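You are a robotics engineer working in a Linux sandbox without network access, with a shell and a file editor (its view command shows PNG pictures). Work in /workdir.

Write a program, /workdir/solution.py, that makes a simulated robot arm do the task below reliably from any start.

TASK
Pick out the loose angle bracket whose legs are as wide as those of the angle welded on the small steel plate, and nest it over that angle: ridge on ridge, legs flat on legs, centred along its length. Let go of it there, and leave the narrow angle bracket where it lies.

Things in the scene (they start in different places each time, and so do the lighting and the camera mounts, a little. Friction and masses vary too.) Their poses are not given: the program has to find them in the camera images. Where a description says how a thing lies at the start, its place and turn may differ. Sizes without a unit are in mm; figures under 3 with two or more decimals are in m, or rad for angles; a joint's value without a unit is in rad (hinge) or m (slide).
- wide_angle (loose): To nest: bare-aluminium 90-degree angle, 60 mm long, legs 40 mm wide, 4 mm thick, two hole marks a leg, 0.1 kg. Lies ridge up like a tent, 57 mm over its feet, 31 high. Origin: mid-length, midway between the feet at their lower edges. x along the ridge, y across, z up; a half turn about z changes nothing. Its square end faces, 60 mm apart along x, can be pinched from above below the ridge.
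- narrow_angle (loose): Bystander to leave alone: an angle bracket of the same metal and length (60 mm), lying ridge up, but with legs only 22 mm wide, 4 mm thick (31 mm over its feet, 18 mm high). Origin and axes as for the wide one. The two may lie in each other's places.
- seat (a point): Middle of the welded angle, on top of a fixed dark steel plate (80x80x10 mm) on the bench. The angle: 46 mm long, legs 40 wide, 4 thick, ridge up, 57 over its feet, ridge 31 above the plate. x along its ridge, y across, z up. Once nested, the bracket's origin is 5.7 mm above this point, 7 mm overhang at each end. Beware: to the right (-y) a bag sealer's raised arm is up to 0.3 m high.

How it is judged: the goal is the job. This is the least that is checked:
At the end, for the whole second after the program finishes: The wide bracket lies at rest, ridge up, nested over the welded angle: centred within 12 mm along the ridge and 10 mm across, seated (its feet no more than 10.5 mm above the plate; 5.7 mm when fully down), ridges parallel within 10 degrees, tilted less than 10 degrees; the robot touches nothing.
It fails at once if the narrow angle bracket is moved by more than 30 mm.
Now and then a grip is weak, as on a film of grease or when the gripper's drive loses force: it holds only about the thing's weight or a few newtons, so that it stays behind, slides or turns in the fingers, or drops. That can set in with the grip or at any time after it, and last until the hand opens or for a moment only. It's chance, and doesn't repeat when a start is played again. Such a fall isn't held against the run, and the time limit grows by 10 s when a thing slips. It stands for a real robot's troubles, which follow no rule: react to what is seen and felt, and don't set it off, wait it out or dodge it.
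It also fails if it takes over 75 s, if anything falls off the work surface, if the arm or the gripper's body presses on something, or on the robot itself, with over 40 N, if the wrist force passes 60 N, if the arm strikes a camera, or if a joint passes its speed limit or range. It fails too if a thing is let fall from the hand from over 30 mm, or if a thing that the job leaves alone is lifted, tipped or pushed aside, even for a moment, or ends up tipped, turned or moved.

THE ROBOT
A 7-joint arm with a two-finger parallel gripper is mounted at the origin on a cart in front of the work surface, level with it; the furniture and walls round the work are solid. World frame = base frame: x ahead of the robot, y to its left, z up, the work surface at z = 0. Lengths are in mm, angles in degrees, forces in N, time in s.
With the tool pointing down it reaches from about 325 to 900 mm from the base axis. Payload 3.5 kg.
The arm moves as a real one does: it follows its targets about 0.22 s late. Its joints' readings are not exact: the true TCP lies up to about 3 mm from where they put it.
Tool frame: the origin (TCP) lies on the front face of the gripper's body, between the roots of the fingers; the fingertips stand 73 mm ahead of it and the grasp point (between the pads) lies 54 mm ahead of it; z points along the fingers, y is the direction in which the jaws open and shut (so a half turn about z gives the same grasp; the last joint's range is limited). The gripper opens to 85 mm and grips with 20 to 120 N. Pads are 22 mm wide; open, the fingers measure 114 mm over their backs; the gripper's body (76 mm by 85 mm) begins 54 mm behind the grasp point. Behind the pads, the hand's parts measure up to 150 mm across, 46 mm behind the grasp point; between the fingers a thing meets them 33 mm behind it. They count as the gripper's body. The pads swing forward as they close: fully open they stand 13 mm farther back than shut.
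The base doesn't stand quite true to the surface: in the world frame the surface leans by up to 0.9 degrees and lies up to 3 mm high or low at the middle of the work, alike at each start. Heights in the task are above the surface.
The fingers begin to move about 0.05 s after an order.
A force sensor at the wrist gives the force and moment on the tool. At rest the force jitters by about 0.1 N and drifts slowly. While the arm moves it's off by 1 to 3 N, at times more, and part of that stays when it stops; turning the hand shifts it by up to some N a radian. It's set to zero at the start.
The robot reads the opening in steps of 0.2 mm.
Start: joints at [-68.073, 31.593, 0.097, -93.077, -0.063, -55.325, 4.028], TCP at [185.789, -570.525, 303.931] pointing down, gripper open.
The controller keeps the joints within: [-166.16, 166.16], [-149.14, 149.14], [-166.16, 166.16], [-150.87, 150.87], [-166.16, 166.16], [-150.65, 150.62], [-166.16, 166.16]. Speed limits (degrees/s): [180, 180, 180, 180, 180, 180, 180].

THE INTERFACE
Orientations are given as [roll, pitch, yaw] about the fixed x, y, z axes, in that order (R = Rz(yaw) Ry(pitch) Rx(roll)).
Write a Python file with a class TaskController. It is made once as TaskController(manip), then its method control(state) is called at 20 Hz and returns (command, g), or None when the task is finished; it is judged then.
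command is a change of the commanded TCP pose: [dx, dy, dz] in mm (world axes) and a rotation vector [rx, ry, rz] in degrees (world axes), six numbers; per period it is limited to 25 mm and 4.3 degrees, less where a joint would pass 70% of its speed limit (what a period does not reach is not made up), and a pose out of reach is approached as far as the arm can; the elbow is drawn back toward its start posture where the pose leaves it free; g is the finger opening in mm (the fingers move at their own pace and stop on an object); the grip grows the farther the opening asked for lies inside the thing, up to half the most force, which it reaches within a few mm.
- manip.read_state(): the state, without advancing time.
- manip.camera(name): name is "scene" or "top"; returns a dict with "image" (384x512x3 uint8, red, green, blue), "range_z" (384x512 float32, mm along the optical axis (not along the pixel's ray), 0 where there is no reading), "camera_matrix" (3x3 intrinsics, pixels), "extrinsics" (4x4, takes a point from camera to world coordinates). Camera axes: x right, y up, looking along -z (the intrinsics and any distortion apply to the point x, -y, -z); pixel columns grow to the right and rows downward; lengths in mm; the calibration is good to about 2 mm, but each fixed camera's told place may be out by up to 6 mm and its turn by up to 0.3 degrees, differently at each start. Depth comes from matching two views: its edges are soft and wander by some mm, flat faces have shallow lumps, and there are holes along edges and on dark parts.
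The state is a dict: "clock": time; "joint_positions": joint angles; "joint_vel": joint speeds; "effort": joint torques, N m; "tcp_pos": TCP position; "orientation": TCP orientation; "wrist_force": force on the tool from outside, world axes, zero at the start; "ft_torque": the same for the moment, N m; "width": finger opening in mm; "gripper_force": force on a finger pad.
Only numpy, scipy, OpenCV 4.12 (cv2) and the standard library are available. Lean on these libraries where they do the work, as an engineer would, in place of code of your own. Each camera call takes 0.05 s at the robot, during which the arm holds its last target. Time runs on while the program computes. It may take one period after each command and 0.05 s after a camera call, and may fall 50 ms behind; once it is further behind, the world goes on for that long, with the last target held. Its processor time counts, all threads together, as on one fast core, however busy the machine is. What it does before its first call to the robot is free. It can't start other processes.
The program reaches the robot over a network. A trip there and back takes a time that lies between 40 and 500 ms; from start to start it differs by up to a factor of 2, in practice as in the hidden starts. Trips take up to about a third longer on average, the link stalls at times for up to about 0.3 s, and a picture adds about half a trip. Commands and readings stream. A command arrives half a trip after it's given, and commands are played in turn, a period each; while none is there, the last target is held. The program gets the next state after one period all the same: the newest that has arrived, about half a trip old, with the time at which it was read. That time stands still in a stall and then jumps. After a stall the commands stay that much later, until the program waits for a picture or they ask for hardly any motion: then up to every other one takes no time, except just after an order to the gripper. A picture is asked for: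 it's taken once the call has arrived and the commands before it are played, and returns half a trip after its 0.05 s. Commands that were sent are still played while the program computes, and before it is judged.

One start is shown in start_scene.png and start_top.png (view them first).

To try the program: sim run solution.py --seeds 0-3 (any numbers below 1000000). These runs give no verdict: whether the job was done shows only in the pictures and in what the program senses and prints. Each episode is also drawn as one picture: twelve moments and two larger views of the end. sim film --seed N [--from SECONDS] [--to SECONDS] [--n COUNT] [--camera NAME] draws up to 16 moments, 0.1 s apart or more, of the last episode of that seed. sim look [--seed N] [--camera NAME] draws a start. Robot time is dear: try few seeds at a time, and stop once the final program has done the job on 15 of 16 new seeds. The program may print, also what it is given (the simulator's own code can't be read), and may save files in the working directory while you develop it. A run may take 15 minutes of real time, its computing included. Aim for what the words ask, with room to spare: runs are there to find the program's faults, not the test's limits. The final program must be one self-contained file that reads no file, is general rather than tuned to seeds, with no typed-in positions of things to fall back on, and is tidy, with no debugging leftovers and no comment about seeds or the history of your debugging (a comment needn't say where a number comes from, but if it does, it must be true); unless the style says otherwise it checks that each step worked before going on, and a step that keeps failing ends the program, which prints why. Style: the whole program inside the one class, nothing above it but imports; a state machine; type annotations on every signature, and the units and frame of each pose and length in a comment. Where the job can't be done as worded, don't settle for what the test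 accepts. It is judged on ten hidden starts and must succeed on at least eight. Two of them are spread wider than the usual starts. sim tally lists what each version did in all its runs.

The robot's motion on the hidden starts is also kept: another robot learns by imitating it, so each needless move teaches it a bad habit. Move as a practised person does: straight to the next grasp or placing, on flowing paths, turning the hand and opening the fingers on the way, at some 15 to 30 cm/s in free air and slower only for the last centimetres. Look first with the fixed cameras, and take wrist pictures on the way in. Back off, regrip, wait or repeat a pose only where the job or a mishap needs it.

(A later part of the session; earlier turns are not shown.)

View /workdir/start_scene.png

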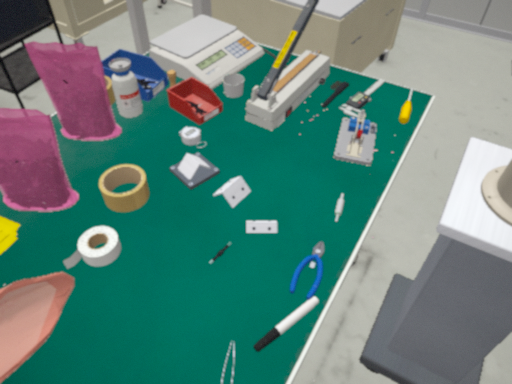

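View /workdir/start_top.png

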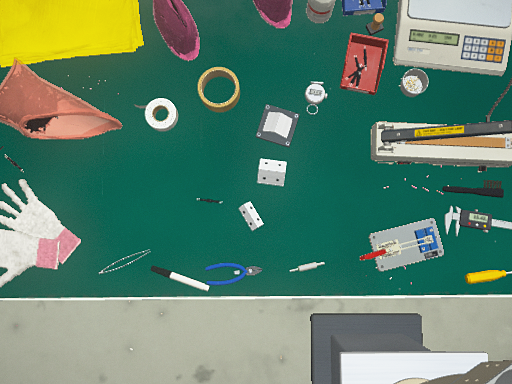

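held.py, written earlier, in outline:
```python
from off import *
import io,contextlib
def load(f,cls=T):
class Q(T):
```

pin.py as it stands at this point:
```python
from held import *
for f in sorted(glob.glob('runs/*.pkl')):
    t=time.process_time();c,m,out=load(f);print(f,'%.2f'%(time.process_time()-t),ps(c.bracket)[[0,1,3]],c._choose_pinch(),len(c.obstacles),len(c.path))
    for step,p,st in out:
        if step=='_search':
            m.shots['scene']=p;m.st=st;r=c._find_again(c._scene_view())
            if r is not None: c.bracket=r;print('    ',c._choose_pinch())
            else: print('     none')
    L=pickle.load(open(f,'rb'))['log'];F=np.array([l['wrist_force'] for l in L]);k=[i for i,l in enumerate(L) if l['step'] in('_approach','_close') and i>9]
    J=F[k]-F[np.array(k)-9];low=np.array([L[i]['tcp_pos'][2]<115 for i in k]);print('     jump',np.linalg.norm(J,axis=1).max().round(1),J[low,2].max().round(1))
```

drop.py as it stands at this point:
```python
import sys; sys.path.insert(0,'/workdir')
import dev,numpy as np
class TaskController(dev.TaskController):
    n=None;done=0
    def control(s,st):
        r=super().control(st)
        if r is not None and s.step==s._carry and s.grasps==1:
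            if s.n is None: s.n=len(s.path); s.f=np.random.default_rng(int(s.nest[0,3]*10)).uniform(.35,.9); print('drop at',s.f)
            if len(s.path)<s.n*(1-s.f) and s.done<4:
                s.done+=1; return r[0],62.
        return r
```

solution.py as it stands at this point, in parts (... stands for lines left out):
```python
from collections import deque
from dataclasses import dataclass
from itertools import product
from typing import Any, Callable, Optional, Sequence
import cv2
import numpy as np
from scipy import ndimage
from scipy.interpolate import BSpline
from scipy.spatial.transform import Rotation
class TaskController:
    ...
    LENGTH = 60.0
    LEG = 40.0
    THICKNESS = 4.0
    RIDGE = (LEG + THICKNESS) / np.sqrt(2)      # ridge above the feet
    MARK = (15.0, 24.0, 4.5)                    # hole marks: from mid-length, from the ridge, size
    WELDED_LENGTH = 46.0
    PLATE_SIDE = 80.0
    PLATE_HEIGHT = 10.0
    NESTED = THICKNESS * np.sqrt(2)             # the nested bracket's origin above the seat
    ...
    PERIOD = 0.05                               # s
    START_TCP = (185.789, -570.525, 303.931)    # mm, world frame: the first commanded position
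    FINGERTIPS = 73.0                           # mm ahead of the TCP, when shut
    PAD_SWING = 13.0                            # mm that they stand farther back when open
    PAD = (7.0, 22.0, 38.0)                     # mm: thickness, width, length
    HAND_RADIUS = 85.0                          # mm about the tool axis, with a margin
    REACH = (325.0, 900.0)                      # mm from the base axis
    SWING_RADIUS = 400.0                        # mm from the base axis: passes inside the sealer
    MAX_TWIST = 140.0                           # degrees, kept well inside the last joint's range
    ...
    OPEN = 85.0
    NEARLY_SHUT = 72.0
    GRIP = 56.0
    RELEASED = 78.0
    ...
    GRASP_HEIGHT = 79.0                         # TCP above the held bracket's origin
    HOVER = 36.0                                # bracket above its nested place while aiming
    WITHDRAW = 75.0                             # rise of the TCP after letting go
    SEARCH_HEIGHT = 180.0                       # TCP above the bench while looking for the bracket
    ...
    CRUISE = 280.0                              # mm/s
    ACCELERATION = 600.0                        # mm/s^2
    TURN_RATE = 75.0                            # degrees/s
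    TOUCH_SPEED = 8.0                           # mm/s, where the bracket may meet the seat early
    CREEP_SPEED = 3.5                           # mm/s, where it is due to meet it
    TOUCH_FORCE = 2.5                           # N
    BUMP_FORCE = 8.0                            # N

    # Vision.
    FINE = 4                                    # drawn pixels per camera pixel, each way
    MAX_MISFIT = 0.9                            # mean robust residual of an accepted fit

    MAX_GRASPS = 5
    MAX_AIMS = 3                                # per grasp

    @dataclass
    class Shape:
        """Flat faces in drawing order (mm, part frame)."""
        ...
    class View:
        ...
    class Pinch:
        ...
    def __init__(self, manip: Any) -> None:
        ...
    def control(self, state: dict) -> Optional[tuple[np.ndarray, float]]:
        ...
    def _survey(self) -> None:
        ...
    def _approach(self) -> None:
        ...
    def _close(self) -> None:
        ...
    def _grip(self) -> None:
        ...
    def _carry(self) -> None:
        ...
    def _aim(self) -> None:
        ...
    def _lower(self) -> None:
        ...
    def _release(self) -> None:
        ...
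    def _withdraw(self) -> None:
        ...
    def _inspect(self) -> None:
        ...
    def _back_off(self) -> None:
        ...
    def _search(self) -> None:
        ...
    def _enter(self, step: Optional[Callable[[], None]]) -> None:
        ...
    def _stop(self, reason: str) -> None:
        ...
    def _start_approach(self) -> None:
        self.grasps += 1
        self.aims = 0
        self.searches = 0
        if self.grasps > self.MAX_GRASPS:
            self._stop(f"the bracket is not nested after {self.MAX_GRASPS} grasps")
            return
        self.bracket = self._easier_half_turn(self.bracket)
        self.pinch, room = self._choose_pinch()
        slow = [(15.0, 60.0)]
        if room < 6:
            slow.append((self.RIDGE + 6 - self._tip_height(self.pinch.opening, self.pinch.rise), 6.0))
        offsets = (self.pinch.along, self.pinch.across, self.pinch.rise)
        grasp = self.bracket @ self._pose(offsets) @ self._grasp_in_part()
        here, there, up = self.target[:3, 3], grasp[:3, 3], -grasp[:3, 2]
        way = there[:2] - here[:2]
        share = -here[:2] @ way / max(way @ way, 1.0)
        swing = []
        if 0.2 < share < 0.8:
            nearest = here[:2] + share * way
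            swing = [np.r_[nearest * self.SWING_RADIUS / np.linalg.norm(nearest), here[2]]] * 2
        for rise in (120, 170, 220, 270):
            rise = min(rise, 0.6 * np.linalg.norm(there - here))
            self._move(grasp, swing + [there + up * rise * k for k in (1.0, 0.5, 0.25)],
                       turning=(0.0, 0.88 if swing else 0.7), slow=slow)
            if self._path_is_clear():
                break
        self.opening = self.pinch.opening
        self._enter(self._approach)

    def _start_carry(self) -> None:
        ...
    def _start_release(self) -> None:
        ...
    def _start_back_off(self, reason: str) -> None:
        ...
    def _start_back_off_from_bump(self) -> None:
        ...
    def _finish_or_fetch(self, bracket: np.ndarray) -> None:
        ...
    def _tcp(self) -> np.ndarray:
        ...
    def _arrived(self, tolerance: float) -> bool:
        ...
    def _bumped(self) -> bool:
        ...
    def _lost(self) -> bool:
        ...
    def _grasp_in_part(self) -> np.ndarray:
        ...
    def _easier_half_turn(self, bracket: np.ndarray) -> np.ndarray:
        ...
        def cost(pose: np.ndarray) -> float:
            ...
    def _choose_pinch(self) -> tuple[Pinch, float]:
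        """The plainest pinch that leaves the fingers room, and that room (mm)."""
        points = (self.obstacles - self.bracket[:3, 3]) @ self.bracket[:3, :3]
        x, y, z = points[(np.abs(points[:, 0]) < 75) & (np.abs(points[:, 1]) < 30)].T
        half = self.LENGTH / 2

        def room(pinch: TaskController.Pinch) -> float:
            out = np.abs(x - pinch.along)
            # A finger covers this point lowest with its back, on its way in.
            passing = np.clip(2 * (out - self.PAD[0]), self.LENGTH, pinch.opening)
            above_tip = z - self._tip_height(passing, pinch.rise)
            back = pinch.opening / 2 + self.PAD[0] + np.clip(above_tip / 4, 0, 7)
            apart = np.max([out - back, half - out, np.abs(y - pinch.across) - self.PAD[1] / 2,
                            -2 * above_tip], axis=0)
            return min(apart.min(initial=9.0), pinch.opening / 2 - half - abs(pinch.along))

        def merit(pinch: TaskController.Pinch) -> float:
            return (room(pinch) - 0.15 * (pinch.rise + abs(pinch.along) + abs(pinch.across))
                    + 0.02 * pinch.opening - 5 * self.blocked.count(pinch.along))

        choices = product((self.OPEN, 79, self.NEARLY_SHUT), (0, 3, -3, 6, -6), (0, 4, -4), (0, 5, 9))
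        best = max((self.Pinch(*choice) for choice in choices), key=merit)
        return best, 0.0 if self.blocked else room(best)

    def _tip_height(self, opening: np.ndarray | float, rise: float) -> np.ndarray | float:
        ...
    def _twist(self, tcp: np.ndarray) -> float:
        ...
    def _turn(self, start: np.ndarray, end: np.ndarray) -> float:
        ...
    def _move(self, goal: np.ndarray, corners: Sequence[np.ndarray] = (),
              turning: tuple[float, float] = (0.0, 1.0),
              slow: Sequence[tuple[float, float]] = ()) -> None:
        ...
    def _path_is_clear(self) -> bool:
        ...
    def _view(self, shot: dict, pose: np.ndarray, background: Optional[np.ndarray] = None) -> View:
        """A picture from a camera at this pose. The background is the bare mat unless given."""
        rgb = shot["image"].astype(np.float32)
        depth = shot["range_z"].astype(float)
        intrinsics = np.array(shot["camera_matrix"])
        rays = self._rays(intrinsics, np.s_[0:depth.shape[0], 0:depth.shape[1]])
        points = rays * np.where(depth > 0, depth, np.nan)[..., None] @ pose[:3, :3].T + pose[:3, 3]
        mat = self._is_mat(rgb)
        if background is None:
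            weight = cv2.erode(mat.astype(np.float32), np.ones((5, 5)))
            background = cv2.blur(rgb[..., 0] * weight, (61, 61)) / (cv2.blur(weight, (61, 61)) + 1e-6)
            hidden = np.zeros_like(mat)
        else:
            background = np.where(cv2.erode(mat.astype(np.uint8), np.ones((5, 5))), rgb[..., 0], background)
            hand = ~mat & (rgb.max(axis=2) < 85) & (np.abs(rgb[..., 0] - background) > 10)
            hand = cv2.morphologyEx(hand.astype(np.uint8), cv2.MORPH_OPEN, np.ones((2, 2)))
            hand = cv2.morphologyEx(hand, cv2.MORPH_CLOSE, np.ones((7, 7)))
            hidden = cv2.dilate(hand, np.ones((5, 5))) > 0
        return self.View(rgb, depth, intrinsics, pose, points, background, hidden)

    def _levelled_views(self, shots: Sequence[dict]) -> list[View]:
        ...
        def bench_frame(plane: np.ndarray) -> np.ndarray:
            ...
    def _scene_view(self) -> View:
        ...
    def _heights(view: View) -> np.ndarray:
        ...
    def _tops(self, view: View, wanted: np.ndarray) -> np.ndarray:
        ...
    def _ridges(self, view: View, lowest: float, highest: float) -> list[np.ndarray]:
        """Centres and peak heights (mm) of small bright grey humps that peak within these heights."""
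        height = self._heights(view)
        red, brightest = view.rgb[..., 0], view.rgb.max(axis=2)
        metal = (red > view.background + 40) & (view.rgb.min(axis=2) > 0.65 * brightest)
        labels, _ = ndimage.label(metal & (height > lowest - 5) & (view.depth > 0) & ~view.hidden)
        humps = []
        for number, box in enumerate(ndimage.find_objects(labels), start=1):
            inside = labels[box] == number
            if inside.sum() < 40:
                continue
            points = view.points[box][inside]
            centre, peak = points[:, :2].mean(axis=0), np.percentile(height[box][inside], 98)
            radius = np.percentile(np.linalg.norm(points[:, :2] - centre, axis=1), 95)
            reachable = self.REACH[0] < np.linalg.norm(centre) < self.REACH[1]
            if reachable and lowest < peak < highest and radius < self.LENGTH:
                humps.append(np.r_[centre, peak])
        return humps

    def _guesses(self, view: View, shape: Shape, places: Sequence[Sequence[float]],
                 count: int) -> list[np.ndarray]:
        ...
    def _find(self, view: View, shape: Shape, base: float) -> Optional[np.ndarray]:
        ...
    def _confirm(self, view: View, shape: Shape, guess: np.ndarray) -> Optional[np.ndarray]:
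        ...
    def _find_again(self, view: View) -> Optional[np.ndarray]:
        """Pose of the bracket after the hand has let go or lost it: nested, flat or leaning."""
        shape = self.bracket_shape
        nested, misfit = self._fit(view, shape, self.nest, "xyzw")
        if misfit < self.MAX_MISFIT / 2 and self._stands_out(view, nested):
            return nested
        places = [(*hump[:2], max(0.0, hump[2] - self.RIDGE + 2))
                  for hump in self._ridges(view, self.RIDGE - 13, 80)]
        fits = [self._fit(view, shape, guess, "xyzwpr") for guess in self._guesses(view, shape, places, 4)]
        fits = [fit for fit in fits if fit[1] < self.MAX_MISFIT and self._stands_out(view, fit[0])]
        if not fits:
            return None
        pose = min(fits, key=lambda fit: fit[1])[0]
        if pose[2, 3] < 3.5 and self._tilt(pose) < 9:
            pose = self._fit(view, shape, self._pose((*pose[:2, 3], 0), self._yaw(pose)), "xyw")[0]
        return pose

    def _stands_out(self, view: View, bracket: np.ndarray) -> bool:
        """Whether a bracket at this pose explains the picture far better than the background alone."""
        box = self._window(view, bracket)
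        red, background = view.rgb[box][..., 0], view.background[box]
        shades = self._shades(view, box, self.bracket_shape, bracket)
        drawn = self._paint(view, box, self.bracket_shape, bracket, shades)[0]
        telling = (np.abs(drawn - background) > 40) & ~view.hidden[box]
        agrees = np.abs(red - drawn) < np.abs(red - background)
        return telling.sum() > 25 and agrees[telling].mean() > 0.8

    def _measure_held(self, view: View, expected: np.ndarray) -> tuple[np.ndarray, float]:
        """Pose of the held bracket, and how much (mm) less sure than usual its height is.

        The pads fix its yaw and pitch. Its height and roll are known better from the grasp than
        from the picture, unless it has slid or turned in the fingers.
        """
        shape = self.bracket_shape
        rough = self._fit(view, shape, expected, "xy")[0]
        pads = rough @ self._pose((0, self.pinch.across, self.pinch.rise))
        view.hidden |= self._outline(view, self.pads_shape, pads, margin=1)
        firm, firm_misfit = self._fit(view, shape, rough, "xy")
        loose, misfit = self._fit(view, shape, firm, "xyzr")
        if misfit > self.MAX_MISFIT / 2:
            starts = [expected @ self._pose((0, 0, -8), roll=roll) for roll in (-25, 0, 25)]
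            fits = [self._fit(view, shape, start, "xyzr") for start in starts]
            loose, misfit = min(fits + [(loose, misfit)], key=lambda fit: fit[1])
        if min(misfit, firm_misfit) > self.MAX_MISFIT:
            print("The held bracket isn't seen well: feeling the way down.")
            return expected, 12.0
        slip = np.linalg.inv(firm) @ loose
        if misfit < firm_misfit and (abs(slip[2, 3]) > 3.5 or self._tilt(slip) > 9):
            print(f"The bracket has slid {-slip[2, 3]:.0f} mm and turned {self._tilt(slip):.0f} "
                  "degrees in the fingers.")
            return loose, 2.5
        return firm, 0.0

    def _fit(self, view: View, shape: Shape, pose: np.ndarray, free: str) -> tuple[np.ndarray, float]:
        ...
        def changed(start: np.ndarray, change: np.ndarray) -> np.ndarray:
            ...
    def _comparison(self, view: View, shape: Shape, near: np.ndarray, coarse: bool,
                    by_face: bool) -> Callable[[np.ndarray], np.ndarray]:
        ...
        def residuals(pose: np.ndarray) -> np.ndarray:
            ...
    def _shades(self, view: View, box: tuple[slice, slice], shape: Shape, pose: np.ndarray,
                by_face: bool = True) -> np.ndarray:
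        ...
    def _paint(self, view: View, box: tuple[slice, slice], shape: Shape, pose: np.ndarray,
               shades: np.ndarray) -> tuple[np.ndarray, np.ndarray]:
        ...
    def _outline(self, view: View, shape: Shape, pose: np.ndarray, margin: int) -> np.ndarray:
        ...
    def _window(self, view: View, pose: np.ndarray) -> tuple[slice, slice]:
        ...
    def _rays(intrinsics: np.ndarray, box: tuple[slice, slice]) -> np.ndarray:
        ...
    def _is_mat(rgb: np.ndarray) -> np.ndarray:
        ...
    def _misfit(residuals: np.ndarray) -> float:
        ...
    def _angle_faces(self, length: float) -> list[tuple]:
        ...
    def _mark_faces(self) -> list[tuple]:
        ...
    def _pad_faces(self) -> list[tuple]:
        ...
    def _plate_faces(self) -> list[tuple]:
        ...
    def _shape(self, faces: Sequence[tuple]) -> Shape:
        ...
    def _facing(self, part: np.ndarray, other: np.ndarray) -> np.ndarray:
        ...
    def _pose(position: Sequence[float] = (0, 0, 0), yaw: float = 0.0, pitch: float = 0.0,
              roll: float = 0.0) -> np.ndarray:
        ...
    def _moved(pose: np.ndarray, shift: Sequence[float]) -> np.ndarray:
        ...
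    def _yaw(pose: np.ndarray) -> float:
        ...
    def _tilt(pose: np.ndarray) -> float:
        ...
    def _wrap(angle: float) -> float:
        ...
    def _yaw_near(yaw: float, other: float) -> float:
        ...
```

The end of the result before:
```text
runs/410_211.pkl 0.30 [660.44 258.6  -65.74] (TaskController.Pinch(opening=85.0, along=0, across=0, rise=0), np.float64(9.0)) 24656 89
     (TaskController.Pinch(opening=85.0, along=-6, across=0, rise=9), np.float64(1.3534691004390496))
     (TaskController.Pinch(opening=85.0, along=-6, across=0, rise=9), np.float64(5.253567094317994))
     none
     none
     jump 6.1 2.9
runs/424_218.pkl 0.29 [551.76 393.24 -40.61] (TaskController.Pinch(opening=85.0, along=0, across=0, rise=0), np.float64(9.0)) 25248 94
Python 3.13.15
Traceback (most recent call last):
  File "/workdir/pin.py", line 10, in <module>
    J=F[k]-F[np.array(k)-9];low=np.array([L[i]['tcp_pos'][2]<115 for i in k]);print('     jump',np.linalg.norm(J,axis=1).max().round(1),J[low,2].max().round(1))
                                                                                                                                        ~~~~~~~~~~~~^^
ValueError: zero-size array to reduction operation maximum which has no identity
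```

```bash
cd /workdir; python3 - <<'E'
exec(open('ed.py').read())
rep("return best, 0.0 if self.blocked else room(best)","return best, room(best)")
rep("        if room < 6:","        if room < 6 or self.blocked:")
save()
E
sed -i 's/J\[low,2\].max()/J[low,2].max(initial=0)/' pin.py; OMP_NUM_THREADS=1 python3 pin.py | sed 's/TaskController.//;s/np.float64//'; OMP_NUM_THREADS=1 python3 held.py
```

```text
runs/410_211.pkl 0.32 [660.44 258.6  -65.74] (Pinch(opening=85.0, along=0, across=0, rise=0), (9.0)) 24656 89
     (Pinch(opening=85.0, along=-6, across=0, rise=9), (1.3534691004390496))
     (Pinch(opening=85.0, along=-6, across=0, rise=9), (5.253567094317994))
     none
     none
     jump 6.1 2.9
runs/424_218.pkl 0.35 [551.76 393.24 -40.61] (Pinch(opening=85.0, along=0, across=0, rise=0), (9.0)) 25248 94
     jump 7.1 0.0
runs/442_290.pkl 0.34 [ 493.45  437.72 -100.72] (Pinch(opening=85.0, along=0, across=0, rise=0), (9.0)) 24984 96
     (Pinch(opening=85.0, along=0, across=0, rise=0), (9.0))
     jump 6.9 1.8
runs/458_271.pkl 0.33 [ 593.37  325.32 -167.  ] (Pinch(opening=85.0, along=0, across=0, rise=0), (9.0)) 24823 91
     jump 6.9 0.0
runs/504_244.pkl 0.32 [446.42 375.95 -54.8 ] (Pinch(opening=85.0, along=0, across=0, rise=0), (9.0)) 25584 92
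     jump 6.7 2.3
runs/513_121.pkl 0.27 [ 587.03  291.87 -145.63] (Pinch(opening=85.0, along=0, across=0, rise=0), (9.0)) 26074 89
     jump 5.1 1.3
runs/513_171.pkl 0.36 [ 377.39  260.61 -100.59] (Pinch(opening=85.0, along=0, across=0, rise=0), (9.0)) 24569 83
     jump 5.1 2.6
runs/525_178.pkl 0.32 [ 624.91  285.92 -129.05] (Pinch(opening=85.0, along=0, across=0, rise=0), (9.0)) 24989 90
     jump 5.6 0.7
runs/528_220.pkl 0.34 [559.1  368.68  -5.78] (Pinch(opening=85.0, along=0, across=0, rise=0), (9.0)) 24796 93
     (Pinch(opening=85.0, along=0, across=0, rise=0), (9.0))
     (Pinch(opening=85.0, along=3, across=0, rise=9), (8.526906339753815))
     (Pinch(opening=85.0, along=3, across=0, rise=9), (8.057070760641544))
     jump 7.5 0.0
runs/539_135.pkl 0.35 [ 466.33  369.47 -163.68] (Pinch(opening=85.0, along=0, across=0, rise=0), (9.0)) 25627 91
     (Pinch(opening=85.0, along=0, across=0, rise=0), (9.0))
     jump 5.2 1.0
runs/546_137.pkl 0.32 [497.93 294.44 -61.77] (Pinch(opening=85.0, along=0, across=0, rise=0), (9.0)) 24869 87
     jump 6.9 2.1
runs/567_211.pkl 0.35 [403.71 279.27  22.4 ] (Pinch(opening=85.0, along=0, across=0, rise=0), (9.0)) 26566 87
     jump 6.5 2.4
runs/574_154.pkl 0.35 [463.38 416.91 -91.26] (Pinch(opening=85.0, along=0, across=0, rise=0), (9.0)) 25351 95
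     (Pinch(opening=85.0, along=0, across=0, rise=0), (9.0))
     jump 6.5 1.5
runs/599_239.pkl 0.29 [470.98 457.5  -88.68] (Pinch(opening=85.0, along=0, across=0, rise=0), (9.0)) 25536 98
     jump 5.4 1.0
runs/610_179.pkl 0.29 [ 495.22  264.08 -116.27] (Pinch(opening=85.0, along=0, across=0, rise=0), (9.0)) 24778 85
     jump 5.3 2.2
runs/612_185.pkl 0.29 [ 518.86  322.5  -148.29] (Pinch(opening=85.0, along=0, across=0, rise=0), (9.0)) 25689 89
     jump 5.7 1.8
runs/616_205.pkl 0.31 [407.77 403.39 -93.37] (Pinch(opening=85.0, along=0, across=0, rise=0), (9.0)) 25564 93
     (Pinch(opening=85.0, along=0, across=0, rise=0), (9.0))
     jump 4.8 1.2
runs/410_211.pkl
   _search [-157.08  -93.59  -15.66  -65.24    0.      0.  ] [1.01, 0.42, 0.44]
   _search [-159.96  -90.34  -15.66  -65.86    0.      0.  ] [0.97, 0.87, 2.7, 0.89]
   _search None [0.99, 0.94, 2.85]
   _search None [0.97, 0.92, 2.62]
runs/424_218.pkl
  held [1.11 0.31 0.   0.   0.   0.  ] loose [ 0.18 -0.27 -0.08  0.    0.   -2.  ] [0.39, 0.17, 0.15] 0.05s
   _inspect [-0.62  0.33  0.86  1.29  0.    0.  ] [0.15]
runs/442_290.pkl
   _search [  5.53 -75.97 -10.59 -48.95   0.82   9.02] [0.79, 0.22, 2.13]
  held [ 4.26 -3.74  0.    0.    0.   -0.  ] loose [ 1.15 -0.91 -1.32  0.    0.   -5.36] [0.51, 0.35, 0.16] 0.06s
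   _inspect [-1.71  0.38  0.71  0.42  0.    0.  ] [0.14]
runs/458_271.pkl
  held [-4.13  2.11 -0.    0.    0.    0.  ] loose [0.03 0.23 0.13 0.   0.   3.04] [0.42, 0.24, 0.22] 0.05s
   _inspect [ 0.3  -0.45  0.29 -0.33  0.    0.  ] [0.19]
runs/504_244.pkl
  held [ 0.92 -6.76  0.    0.    0.   -0.  ] loose [-0.24  2.05 -1.41  0.    0.    6.94] [0.44, 0.31, 0.29] 0.05s
   _inspect [-0.39 -2.06 -0.41  0.68  0.    0.  ] [0.14]
runs/513_121.pkl
  held [ 2.85  1.38  0.   -0.    0.    0.  ] loose [-0.37  0.39 -0.3  -0.    0.    2.13] [0.26, 0.11, 0.1] 0.06s
   _inspect [-1.21  0.78 -0.15  0.2   0.    0.  ] [0.14]
runs/513_171.pkl
  held [-4.21 -2.32  0.    0.    0.    0.  ] loose [-0.08  1.04 -0.93 -0.    0.    0.06] [0.37, 0.17, 0.15] 0.05s
   _inspect [ 0.16 -1.02 -0.16  0.67  0.    0.  ] [0.18]
runs/525_178.pkl
  held [-4.45 -0.13 -0.    0.    0.    0.  ] loose [ 0.48 -1.86 -0.93  0.    0.   -5.99] [0.51, 0.23, 0.22] 0.05s
   _inspect [-0.78 -0.11  0.45  1.01  0.    0.  ] [0.13]
runs/528_220.pkl
   _search [-37.85 146.53 -15.66  22.73   0.     0.  ] [0.86, 0.22, 2.28, 0.33]
  held [ 3.52  1.21  0.    0.    0.   -0.  ] loose [ 0.77 -0.45 -0.85  0.    0.   -0.99] [0.35, 0.17, 0.16] 0.05s
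   _inspect [-0.98 -0.25  1.58  0.02  0.    0.  ] [0.14]
   _search [-1.36  0.06  1.29 -0.    0.    0.  ] [0.17]
   _search [-1.42 -0.08  1.06 -0.41  0.    0.  ] [0.17]
runs/539_135.pkl
   _search [-55.12 138.35 -15.66  17.61   0.     0.  ] [0.79, 0.26, 2.76, 0.36]
  held [-0.53 -1.7   0.   -0.    0.   -0.  ] loose [-0.87  1.29 -0.83  0.    0.    0.99] [0.32, 0.15, 0.13] 0.04s
   _inspect [-1.29  0.66  0.02  0.23  0.    0.  ] [0.13]
runs/546_137.pkl
  held [-2.91  1.23 -0.   -0.    0.    0.  ] loose [ 1.06 -0.82 -1.12 -0.    0.   -0.85] [0.28, 0.09, 0.09] 0.05s
   _inspect [-3.29 -0.34 -1.24  0.04  0.    0.  ] [0.09]
runs/567_211.pkl
  held [-1.5  -2.69  0.   -0.    0.   -0.  ] loose [ 2.06 -0.84 -1.92 -0.    0.   -0.99] [0.36, 0.2, 0.13] 0.05s
   _inspect [-2.54  1.   -0.53 -0.62  0.    0.  ] [0.23]
runs/574_154.pkl
   _search [  63.79 -110.95  -15.66  -39.06    0.      0.  ] [0.43, 0.22, 2.61, 0.25]
  held [-0.11  0.05  0.   -0.    0.   -0.  ] loose [ 0.78 -1.12 -0.94  0.    0.   -1.53] [0.28, 0.16, 0.12] 0.05s
   _inspect [-0.31 -0.03  1.29  0.24  0.    0.  ] [0.17]
runs/599_239.pkl
  held [ 5.35 -3.89  0.   -0.    0.    0.  ] loose [ 0.4  -0.03  0.17  0.    0.   -3.49] [0.33, 0.22, 0.14] 0.04s
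   _inspect [0.06 0.13 0.24 0.67 0.   0.  ] [0.15]
runs/610_179.pkl
  held [-3.11 -3.83  0.   -0.    0.   -0.  ] loose [-0.91  0.81 -0.55 -0.    0.    3.56] [0.29, 0.22, 0.13] 0.05s
   _inspect [-1.7   1.08  0.05 -0.22  0.    0.  ] [0.12]
runs/612_185.pkl
  held [ 2.27  0.14  0.    0.    0.   -0.  ] loose [-2.73  1.71 -2.56  0.    0.    2.46] [0.4, 0.26, 0.12] 0.04s
   _inspect [-2.72  1.22 -1.14 -0.51  0.    0.  ] [0.14]
runs/616_205.pkl
   _search [ -9.31  85.16 -15.66  -1.56   0.     0.  ] [0.92, 0.33, 1.8, 0.42]
  held [-3.37  0.36  0.   -0.    0.   -0.  ] loose [ 0.1  -1.43 -1.1  -0.    0.   -5.69] [0.32, 0.21, 0.2] 0.04s
   _inspect [ 0.32 -0.01  0.46  0.29  0.    0.  ] [0.18]
```

```bash
cd /workdir; python3 - <<'E'
exec(open('ed.py').read())
rep("""            background = np.where(cv2.erode(mat.astype(np.uint8), np.ones((5, 5))), rgb[..., 0], background)
""","""            background = np.where(mat, np.minimum(background, rgb[..., 0]), background)
""")
rep("    MAX_MISFIT = 0.9                            # mean robust residual of an accepted fit\n","    MAX_MISFIT = 1.2                            # mean robust residual of an acceptable fit\n    GOOD_MISFIT = 0.4                           # and of one that needs no second opinion\n")
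s=s.replace("self.MAX_MISFIT / 2","self.GOOD_MISFIT")
save()
E
OMP_NUM_THREADS=1 python3 held.py | head -12
sed 's/uniform(.35,.9)/uniform(.85,1.25)/; s/if len(s.path)<s.n\*(1-s.f)/if s.ticks>s.n*s.f/' drop.py > drop2.py
sim run drop.py --seeds 12,15 | grep -v '^       _aim'; sim run drop2.py --seeds 18-22 | grep -v '^       _aim'
```

```text
runs/410_211.pkl
   _search [-157.01  -93.73  -15.66  -65.23    0.      0.  ] [1.02, 0.45, 0.45]
   _search [-160.01  -90.32  -15.66  -65.77    0.      0.  ] [0.98, 0.48, 2.24, 0.5]
   _search [-160.04  -90.22  -15.66  -65.81    0.      0.  ] [0.96, 0.56, 2.28, 0.6]
   _search [-159.94  -90.4   -15.66  -65.66    0.      0.  ] [0.95, 0.57, 2.45, 0.59]
runs/424_218.pkl
  held [0.99 0.45 0.   0.   0.   0.  ] loose [ 0.35 -0.41 -0.07  0.    0.   -2.07] [0.4, 0.17, 0.16] 0.04s
   _inspect [-0.71  0.34  0.76  0.71  0.    0.  ] [0.15]
runs/442_290.pkl
   _search [  5.46 -75.89 -10.72 -48.96   0.82   9.18] [0.76, 0.22, 2.12]
  held [ 4.26 -3.84  0.    0.    0.   -0.  ] loose [ 1.12 -0.78 -1.31  0.    0.   -5.32] [0.54, 0.34, 0.16] 0.05s
   _inspect [-1.85  0.3   0.76  0.83  0.    0.  ] [0.13]
seed 12: ran (22.17 s, 0.53 s of it while the program computed)
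  peaks (forces smoothed over 0.04 s; joint_speed as a share of its limit): {'wrist_N': 23.59, 'joint_speed': 0.31}
  printed:
    drop at 0.4207501534550272
    Looking again: the bracket slipped out of the fingers.
       _search xyzw [ 3.2 -0.  -6.7 -9.8  0.   0. ] 0.97
       _search xyzwpr [ -7.5  -1.6   0.7 -12.8   0.6  -1.4] 0.41
       _search xyw [-0.9 -0.3  0.   0.3  0.   0. ] 0.41
    Fetching the bracket, which is off its seat by -157.0 mm along, -93.7 mm across, -15.7 mm high, turned -65.6 degrees.
    release gap 0.7 push [-1.  -0.1  4.4]
       _inspect xyzw [0.5 0.1 1.6 0.8 0.  0. ] 0.14
    Nested: 0.5 mm along, 0.1 mm across, 1.6 mm high, turned 0.8 degrees.
    410_211 approach@0.0 close@5.6 grip@6.4 carry@6.8 back_off@8.2 search@9.3 approach@9.9 close@13.0 grip@13.7 carry@14.1 aim@16.4 lower@17.0 release@18.8 withdraw@19.2 inspect@20.1 end@20.7
seed 15: ran (19.97 s, 0.5 s of it while the program computed)
  peaks (forces smoothed over 0.04 s; joint_speed as a share of its limit): {'wrist_N': 11.91, 'joint_speed': 0.31}
  printed:
    drop at 0.8049878623172219
    Looking again: the bracket slipped out of the fingers.
       _search xyzw [ 5.2 -1.6 -6.5 -8.   0.   0. ] 1.24
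       _search xyzwpr [-0.1 -6.5  0.8 -1.5 -2.4 -4. ] 0.18
       _search xyzwpr [ 0.6 -2.8 -1.8  6.5  4.4 -5.4] 2.39
       _search xyw [-0.9 -0.   0.  -1.8  0.   0. ] 0.33
    Fetching the bracket, which is off its seat by -63.1 mm along, -43.7 mm across, -15.7 mm high, turned 27.8 degrees.
    release gap -0.6 push [-0.1  0.4  2.9]
       _inspect xyzw [-1.9  0.2 -1.1 -0.4  0.   0. ] 0.16
    Nested: -1.9 mm along, 0.2 mm across, -1.1 mm high, turned -0.4 degrees.
    508_271 approach@0.0 close@5.7 grip@6.4 carry@6.9 back_off@9.1 search@9.9 approach@10.6 close@11.9 grip@12.6 carry@12.9 aim@14.3 lower@14.8 release@16.9 withdraw@17.3 inspect@18.1 end@18.6
seed 12 drawn, picture: /workdir/pics/film_31_12.png
seed 15 drawn, picture: /workdir/pics/film_31_15.png
2 run
seed 18: ran (12.15 s, 0.32 s of it while the program computed)
  peaks (forces smoothed over 0.04 s; joint_speed as a share of its limit): {'wrist_N': 6.75, 'joint_speed': 0.26}
  printed:
    drop at 1.2488473801915037
    Looking again: the bracket slipped out of the fingers.
       _search xyzw [-3.   0.7 -0.2 -0.4  0.   0. ] 0.11
    Nested: -3.0 mm along, 0.7 mm across, -0.2 mm high, turned -0.4 degrees.
    484_220 approach@0.0 close@5.5 grip@6.4 carry@6.9 aim@8.8 back_off@9.5 search@10.3 end@10.7
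seed 19: ran (11.61 s, 0.3 s of it while the program computed)
  peaks (forces smoothed over 0.04 s; joint_speed as a share of its limit): {'wrist_N': 6.68, 'joint_speed': 0.32}
  printed:
    drop at 1.19109963696434
    Looking again: the bracket slipped out of the fingers.
       _search xyzw [-1.6 -0.6 -0.6 -2.3  0.   0. ] 0.28
    Nested: -1.6 mm along, -0.6 mm across, -0.6 mm high, turned -2.3 degrees.
    595_172 approach@0.0 close@5.5 grip@6.2 carry@6.5 aim@8.4 back_off@8.8 search@9.6 end@10.1
seed 20: ran (16.2 s, 0.48 s of it while the program computed)
  peaks (forces smoothed over 0.04 s; joint_speed as a share of its limit): {'wrist_N': 6.34, 'joint_speed': 0.36}
  printed:
    drop at 1.2102008879723312
    Looking again: the bracket slipped out of the fingers.
       _search xyzw [-4.  -0.9  0.5  0.5  0.   0. ] 0.15
       _search xyzw [-3.6 -0.9  0.2  1.6  0.   0. ] 0.12
       _search xyzw [-3.8 -1.2  0.1  0.6  0.   0. ] 0.23
    Giving up: the wide bracket is not seen lying ridge up anywhere.
    419_205 approach@0.0 close@5.8 grip@6.7 carry@7.3 aim@9.3 back_off@10.1 search@10.9 back_off@11.5 search@12.4 back_off@13.0 search@14.0 end@14.7
seed 21: ran (19.35 s, 0.4 s of it while the program computed)
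  peaks (forces smoothed over 0.04 s; joint_speed as a share of its limit): {'wrist_N': 17.03, 'joint_speed': 0.23}
  printed:
    drop at 0.9852015647882183
    Looking again: the bracket slipped out of the fingers.
       _search xyzw [-7.1  0.1  0.2 -0.9  0.   0. ] 0.2
    Fetching the bracket, which is off its seat by -7.1 mm along, 0.1 mm across, 0.2 mm high, turned -0.9 degrees.
    release gap 0.6 push [0.5 1.7 4.4]
       _inspect xyzw [-0.8  0.2  0.5 -0.4  0.   0. ] 0.14
    Nested: -0.8 mm along, 0.2 mm across, 0.5 mm high, turned -0.4 degrees.
    458_196 approach@0.0 close@5.5 grip@6.3 carry@6.6 aim@8.6 back_off@9.1 search@9.9 approach@10.5 close@11.4 grip@12.1 carry@12.5 aim@13.8 lower@14.3 release@16.1 withdraw@16.5 inspect@17.3 end@17.9
seed 22: ran (12.91 s, 0.19 s of it while the program computed)
  peaks (forces smoothed over 0.04 s; joint_speed as a share of its limit): {'wrist_N': 8.13, 'joint_speed': 0.27}
  printed:
    drop at 1.0071276697628966
    Looking again: the bracket slipped out of the fingers.
       _search xyzw [-5.1 -0.   0.8 -0.1  0.   0. ] 0.13
    Nested: -5.1 mm along, -0.0 mm across, 0.8 mm high, turned -0.1 degrees.
    515_168 approach@0.0 close@5.3 grip@6.3 carry@6.9 aim@9.3 back_off@10.1 search@10.9 end@11.5
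seed 18 drawn, picture: /workdir/pics/film_36_18.png
seed 19 drawn, picture: /workdir/pics/film_36_19.png
seed 20 drawn, picture: /workdir/pics/film_36_20.png
seed 21 drawn, picture: /workdir/pics/film_36_21.png
seed 22 drawn, picture: /workdir/pics/film_36_22.png
5 run
```

```bash
cd /workdir; cat > so.py <<'E'
from held import *
def stat(c,view,bracket,show=False):
    box=c._window(view,bracket);red,bg=view.rgb[box][...,0],view.background[box]
    sh=c._shades(view,box,c.bracket_shape,bracket);dr=c._paint(view,box,c.bracket_shape,bracket,sh)[0]
    t=(abs(dr-bg)>40)&~view.hidden[box];ag=abs(red-dr)<abs(red-bg)
    if show: cv2.imwrite('a.png',cv2.resize(np.hstack([bg,red,dr,t*(100+150*ag)]).astype(np.uint8),None,fx=6,fy=6,interpolation=cv2.INTER_NEAREST))
    return t.sum(),ag[t].mean().round(2),(np.abs(red-dr)[t].sum()/np.abs(red-bg)[t].sum()).round(2)
for f in sorted(glob.glob('runs/*.pkl')):
    c,m,out=load(f)
    for step,p,st in out:
        if step=='_aim':continue
        m.shots['scene']=p;m.st=st;v=c._scene_view();n,mf=c._fit(v,c.bracket_shape,c.nest,'xyzw')
        print(f,step,round(mf,2),*stat(c,v,n,'419' in f))
E
OMP_NUM_THREADS=1 python3 so.py
```

View /workdir/a.png

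```text
runs/410_211.pkl _search 0.97 180 0.0 51.55
runs/410_211.pkl _inspect 0.14 223 0.96 0.1
runs/419_205.pkl _search 0.15 22 0.64 0.59
runs/419_205.pkl _search 0.12 18 0.67 0.71
runs/419_205.pkl _search 0.23 22 0.64 0.62
runs/424_218.pkl _inspect 0.15 208 0.97 0.09
runs/442_290.pkl _search 0.76 96 0.15 3.28
runs/442_290.pkl _inspect 0.13 219 0.97 0.08
runs/458_196.pkl _search 0.2 199 0.98 0.07
runs/458_196.pkl _inspect 0.14 190 0.96 0.08
runs/458_271.pkl _inspect 0.19 209 0.97 0.11
runs/484_220.pkl _search 0.11 153 0.96 0.07
runs/504_244.pkl _inspect 0.15 221 0.95 0.11
runs/508_271.pkl _search 1.24 191 0.01 27.38
runs/508_271.pkl _inspect 0.16 210 0.95 0.08
runs/513_121.pkl _inspect 0.14 169 0.95 0.09
runs/513_171.pkl _inspect 0.18 207 0.97 0.12
runs/515_168.pkl _search 0.13 194 0.94 0.14
runs/525_178.pkl _inspect 0.13 206 0.93 0.14
runs/528_220.pkl _search 0.86 151 0.0 42.75
runs/528_220.pkl _inspect 0.14 158 0.92 0.09
runs/528_220.pkl _search 0.18 152 0.91 0.09
runs/528_220.pkl _search 0.18 148 0.93 0.08
runs/539_135.pkl _search 0.77 86 0.08 5.58
runs/539_135.pkl _inspect 0.13 203 0.9 0.12
runs/546_137.pkl _inspect 0.09 127 0.98 0.07
runs/567_211.pkl _inspect 0.23 153 0.82 0.14
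runs/574_154.pkl _search 0.45 24 0.0 11.33
runs/574_154.pkl _inspect 0.16 184 0.93 0.11
runs/595_172.pkl _search 0.28 150 0.96 0.08
runs/599_239.pkl _inspect 0.16 207 0.93 0.14
runs/610_179.pkl _inspect 0.13 192 0.96 0.1
runs/612_185.pkl _inspect 0.15 172 0.93 0.1
runs/616_205.pkl _search 0.92 127 0.0 20.07
runs/616_205.pkl _inspect 0.18 194 0.97 0.11
```

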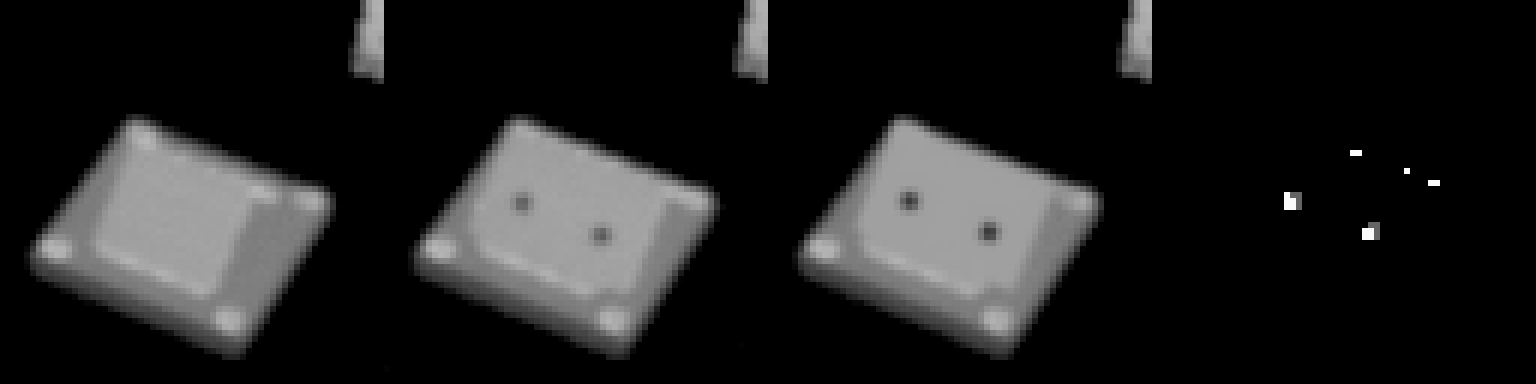

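```bash
cd /workdir; python3 - <<'E'
exec(open('ed.py').read())
between("        telling = (np.abs(drawn","    def _measure_held(",'''        telling = (np.abs(drawn - background) > 15) & ~view.hidden[box]
        return bool(np.abs(red - drawn)[telling].sum() < 0.8 * np.abs(red - background)[telling].sum())

''')
rep("explains the picture far better than","explains the picture better than")
rep("view.background + 40","view.background + 25")
save()
E
sed -i 's/>40/>15/' so.py; OMP_NUM_THREADS=1 python3 so.py | awk '{print $1,$2,$3,$4,$6}' | sort -k5 -n | column -c 160
cat > stress.py <<'E'
from held import *
for gain,tint in((1,1),(.6,1),(1.3,1),(.8,(1.15,1,.85)),(.9,(.85,1,1.12))):
  errs=[];bad=0
  for f in sorted(glob.glob('runs/*.pkl')):
    c0,m,out=load(f)
    def g(p): return dict(p,image=np.clip(p['image']*float(gain)*np.array(tint),0,255).astype(np.uint8))
    m2=M();m2.shots={k:g(v) for k,v in m.shots.items()};c=T(m2)
    try: c.control(st0)
    except Exception as e: print('exc',f,e);continue
    if not c.grasps: print('  survey fail',f);continue
    e=[abs(c.bracket-c0.bracket)[:2,3].max(),abs(c.nest-c0.nest)[:2,3].max(),abs(c._yaw(np.linalg.inv(c0._facing(c.nest,c0.nest))@c0.nest)),0,0]
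    for step,p,st in out:
        m.shots['scene']=p;m2.shots['scene']=g(p);m.st=m2.st=st;v0=c0._scene_view();v=c._scene_view()
        if step=='_aim':
            if c._lost():continue
            ex=c0._tcp()@np.linalg.inv(c._grasp_in_part())
            with contextlib.redirect_stdout(io.StringIO()): e[3]=max(e[3],abs((c._measure_held(v,ex)[0]-c.nest)-(c0._measure_held(v0,ex)[0]-c0.nest))[:3,3].max())
        else:
            a,b=c._find_again(v),c0._find_again(v0)
            if a is None or b is None: print('  not found',f,step)
            else: e[4]=max(e[4],abs(a-b)[:3,3].max())
    errs.append(e)
  print(gain,tint,len(errs),np.max(errs,0))
E
OMP_NUM_THREADS=1 python3 stress.py
```

```text
1 1 23 [0. 0. 0. 0. 0.]
0.6 1 23 [0.24 0.66 0.89 2.87 1.47]
1.3 1 23 [0.16 0.44 0.47 1.   1.09]
0.8 (1.15, 1, 0.85) 23 [0.13 0.3  0.38 0.69 0.53]
0.9 (0.85, 1, 1.12) 23 [0.12 0.39 0.52 0.45 0.88]
bash: column: command not found
```

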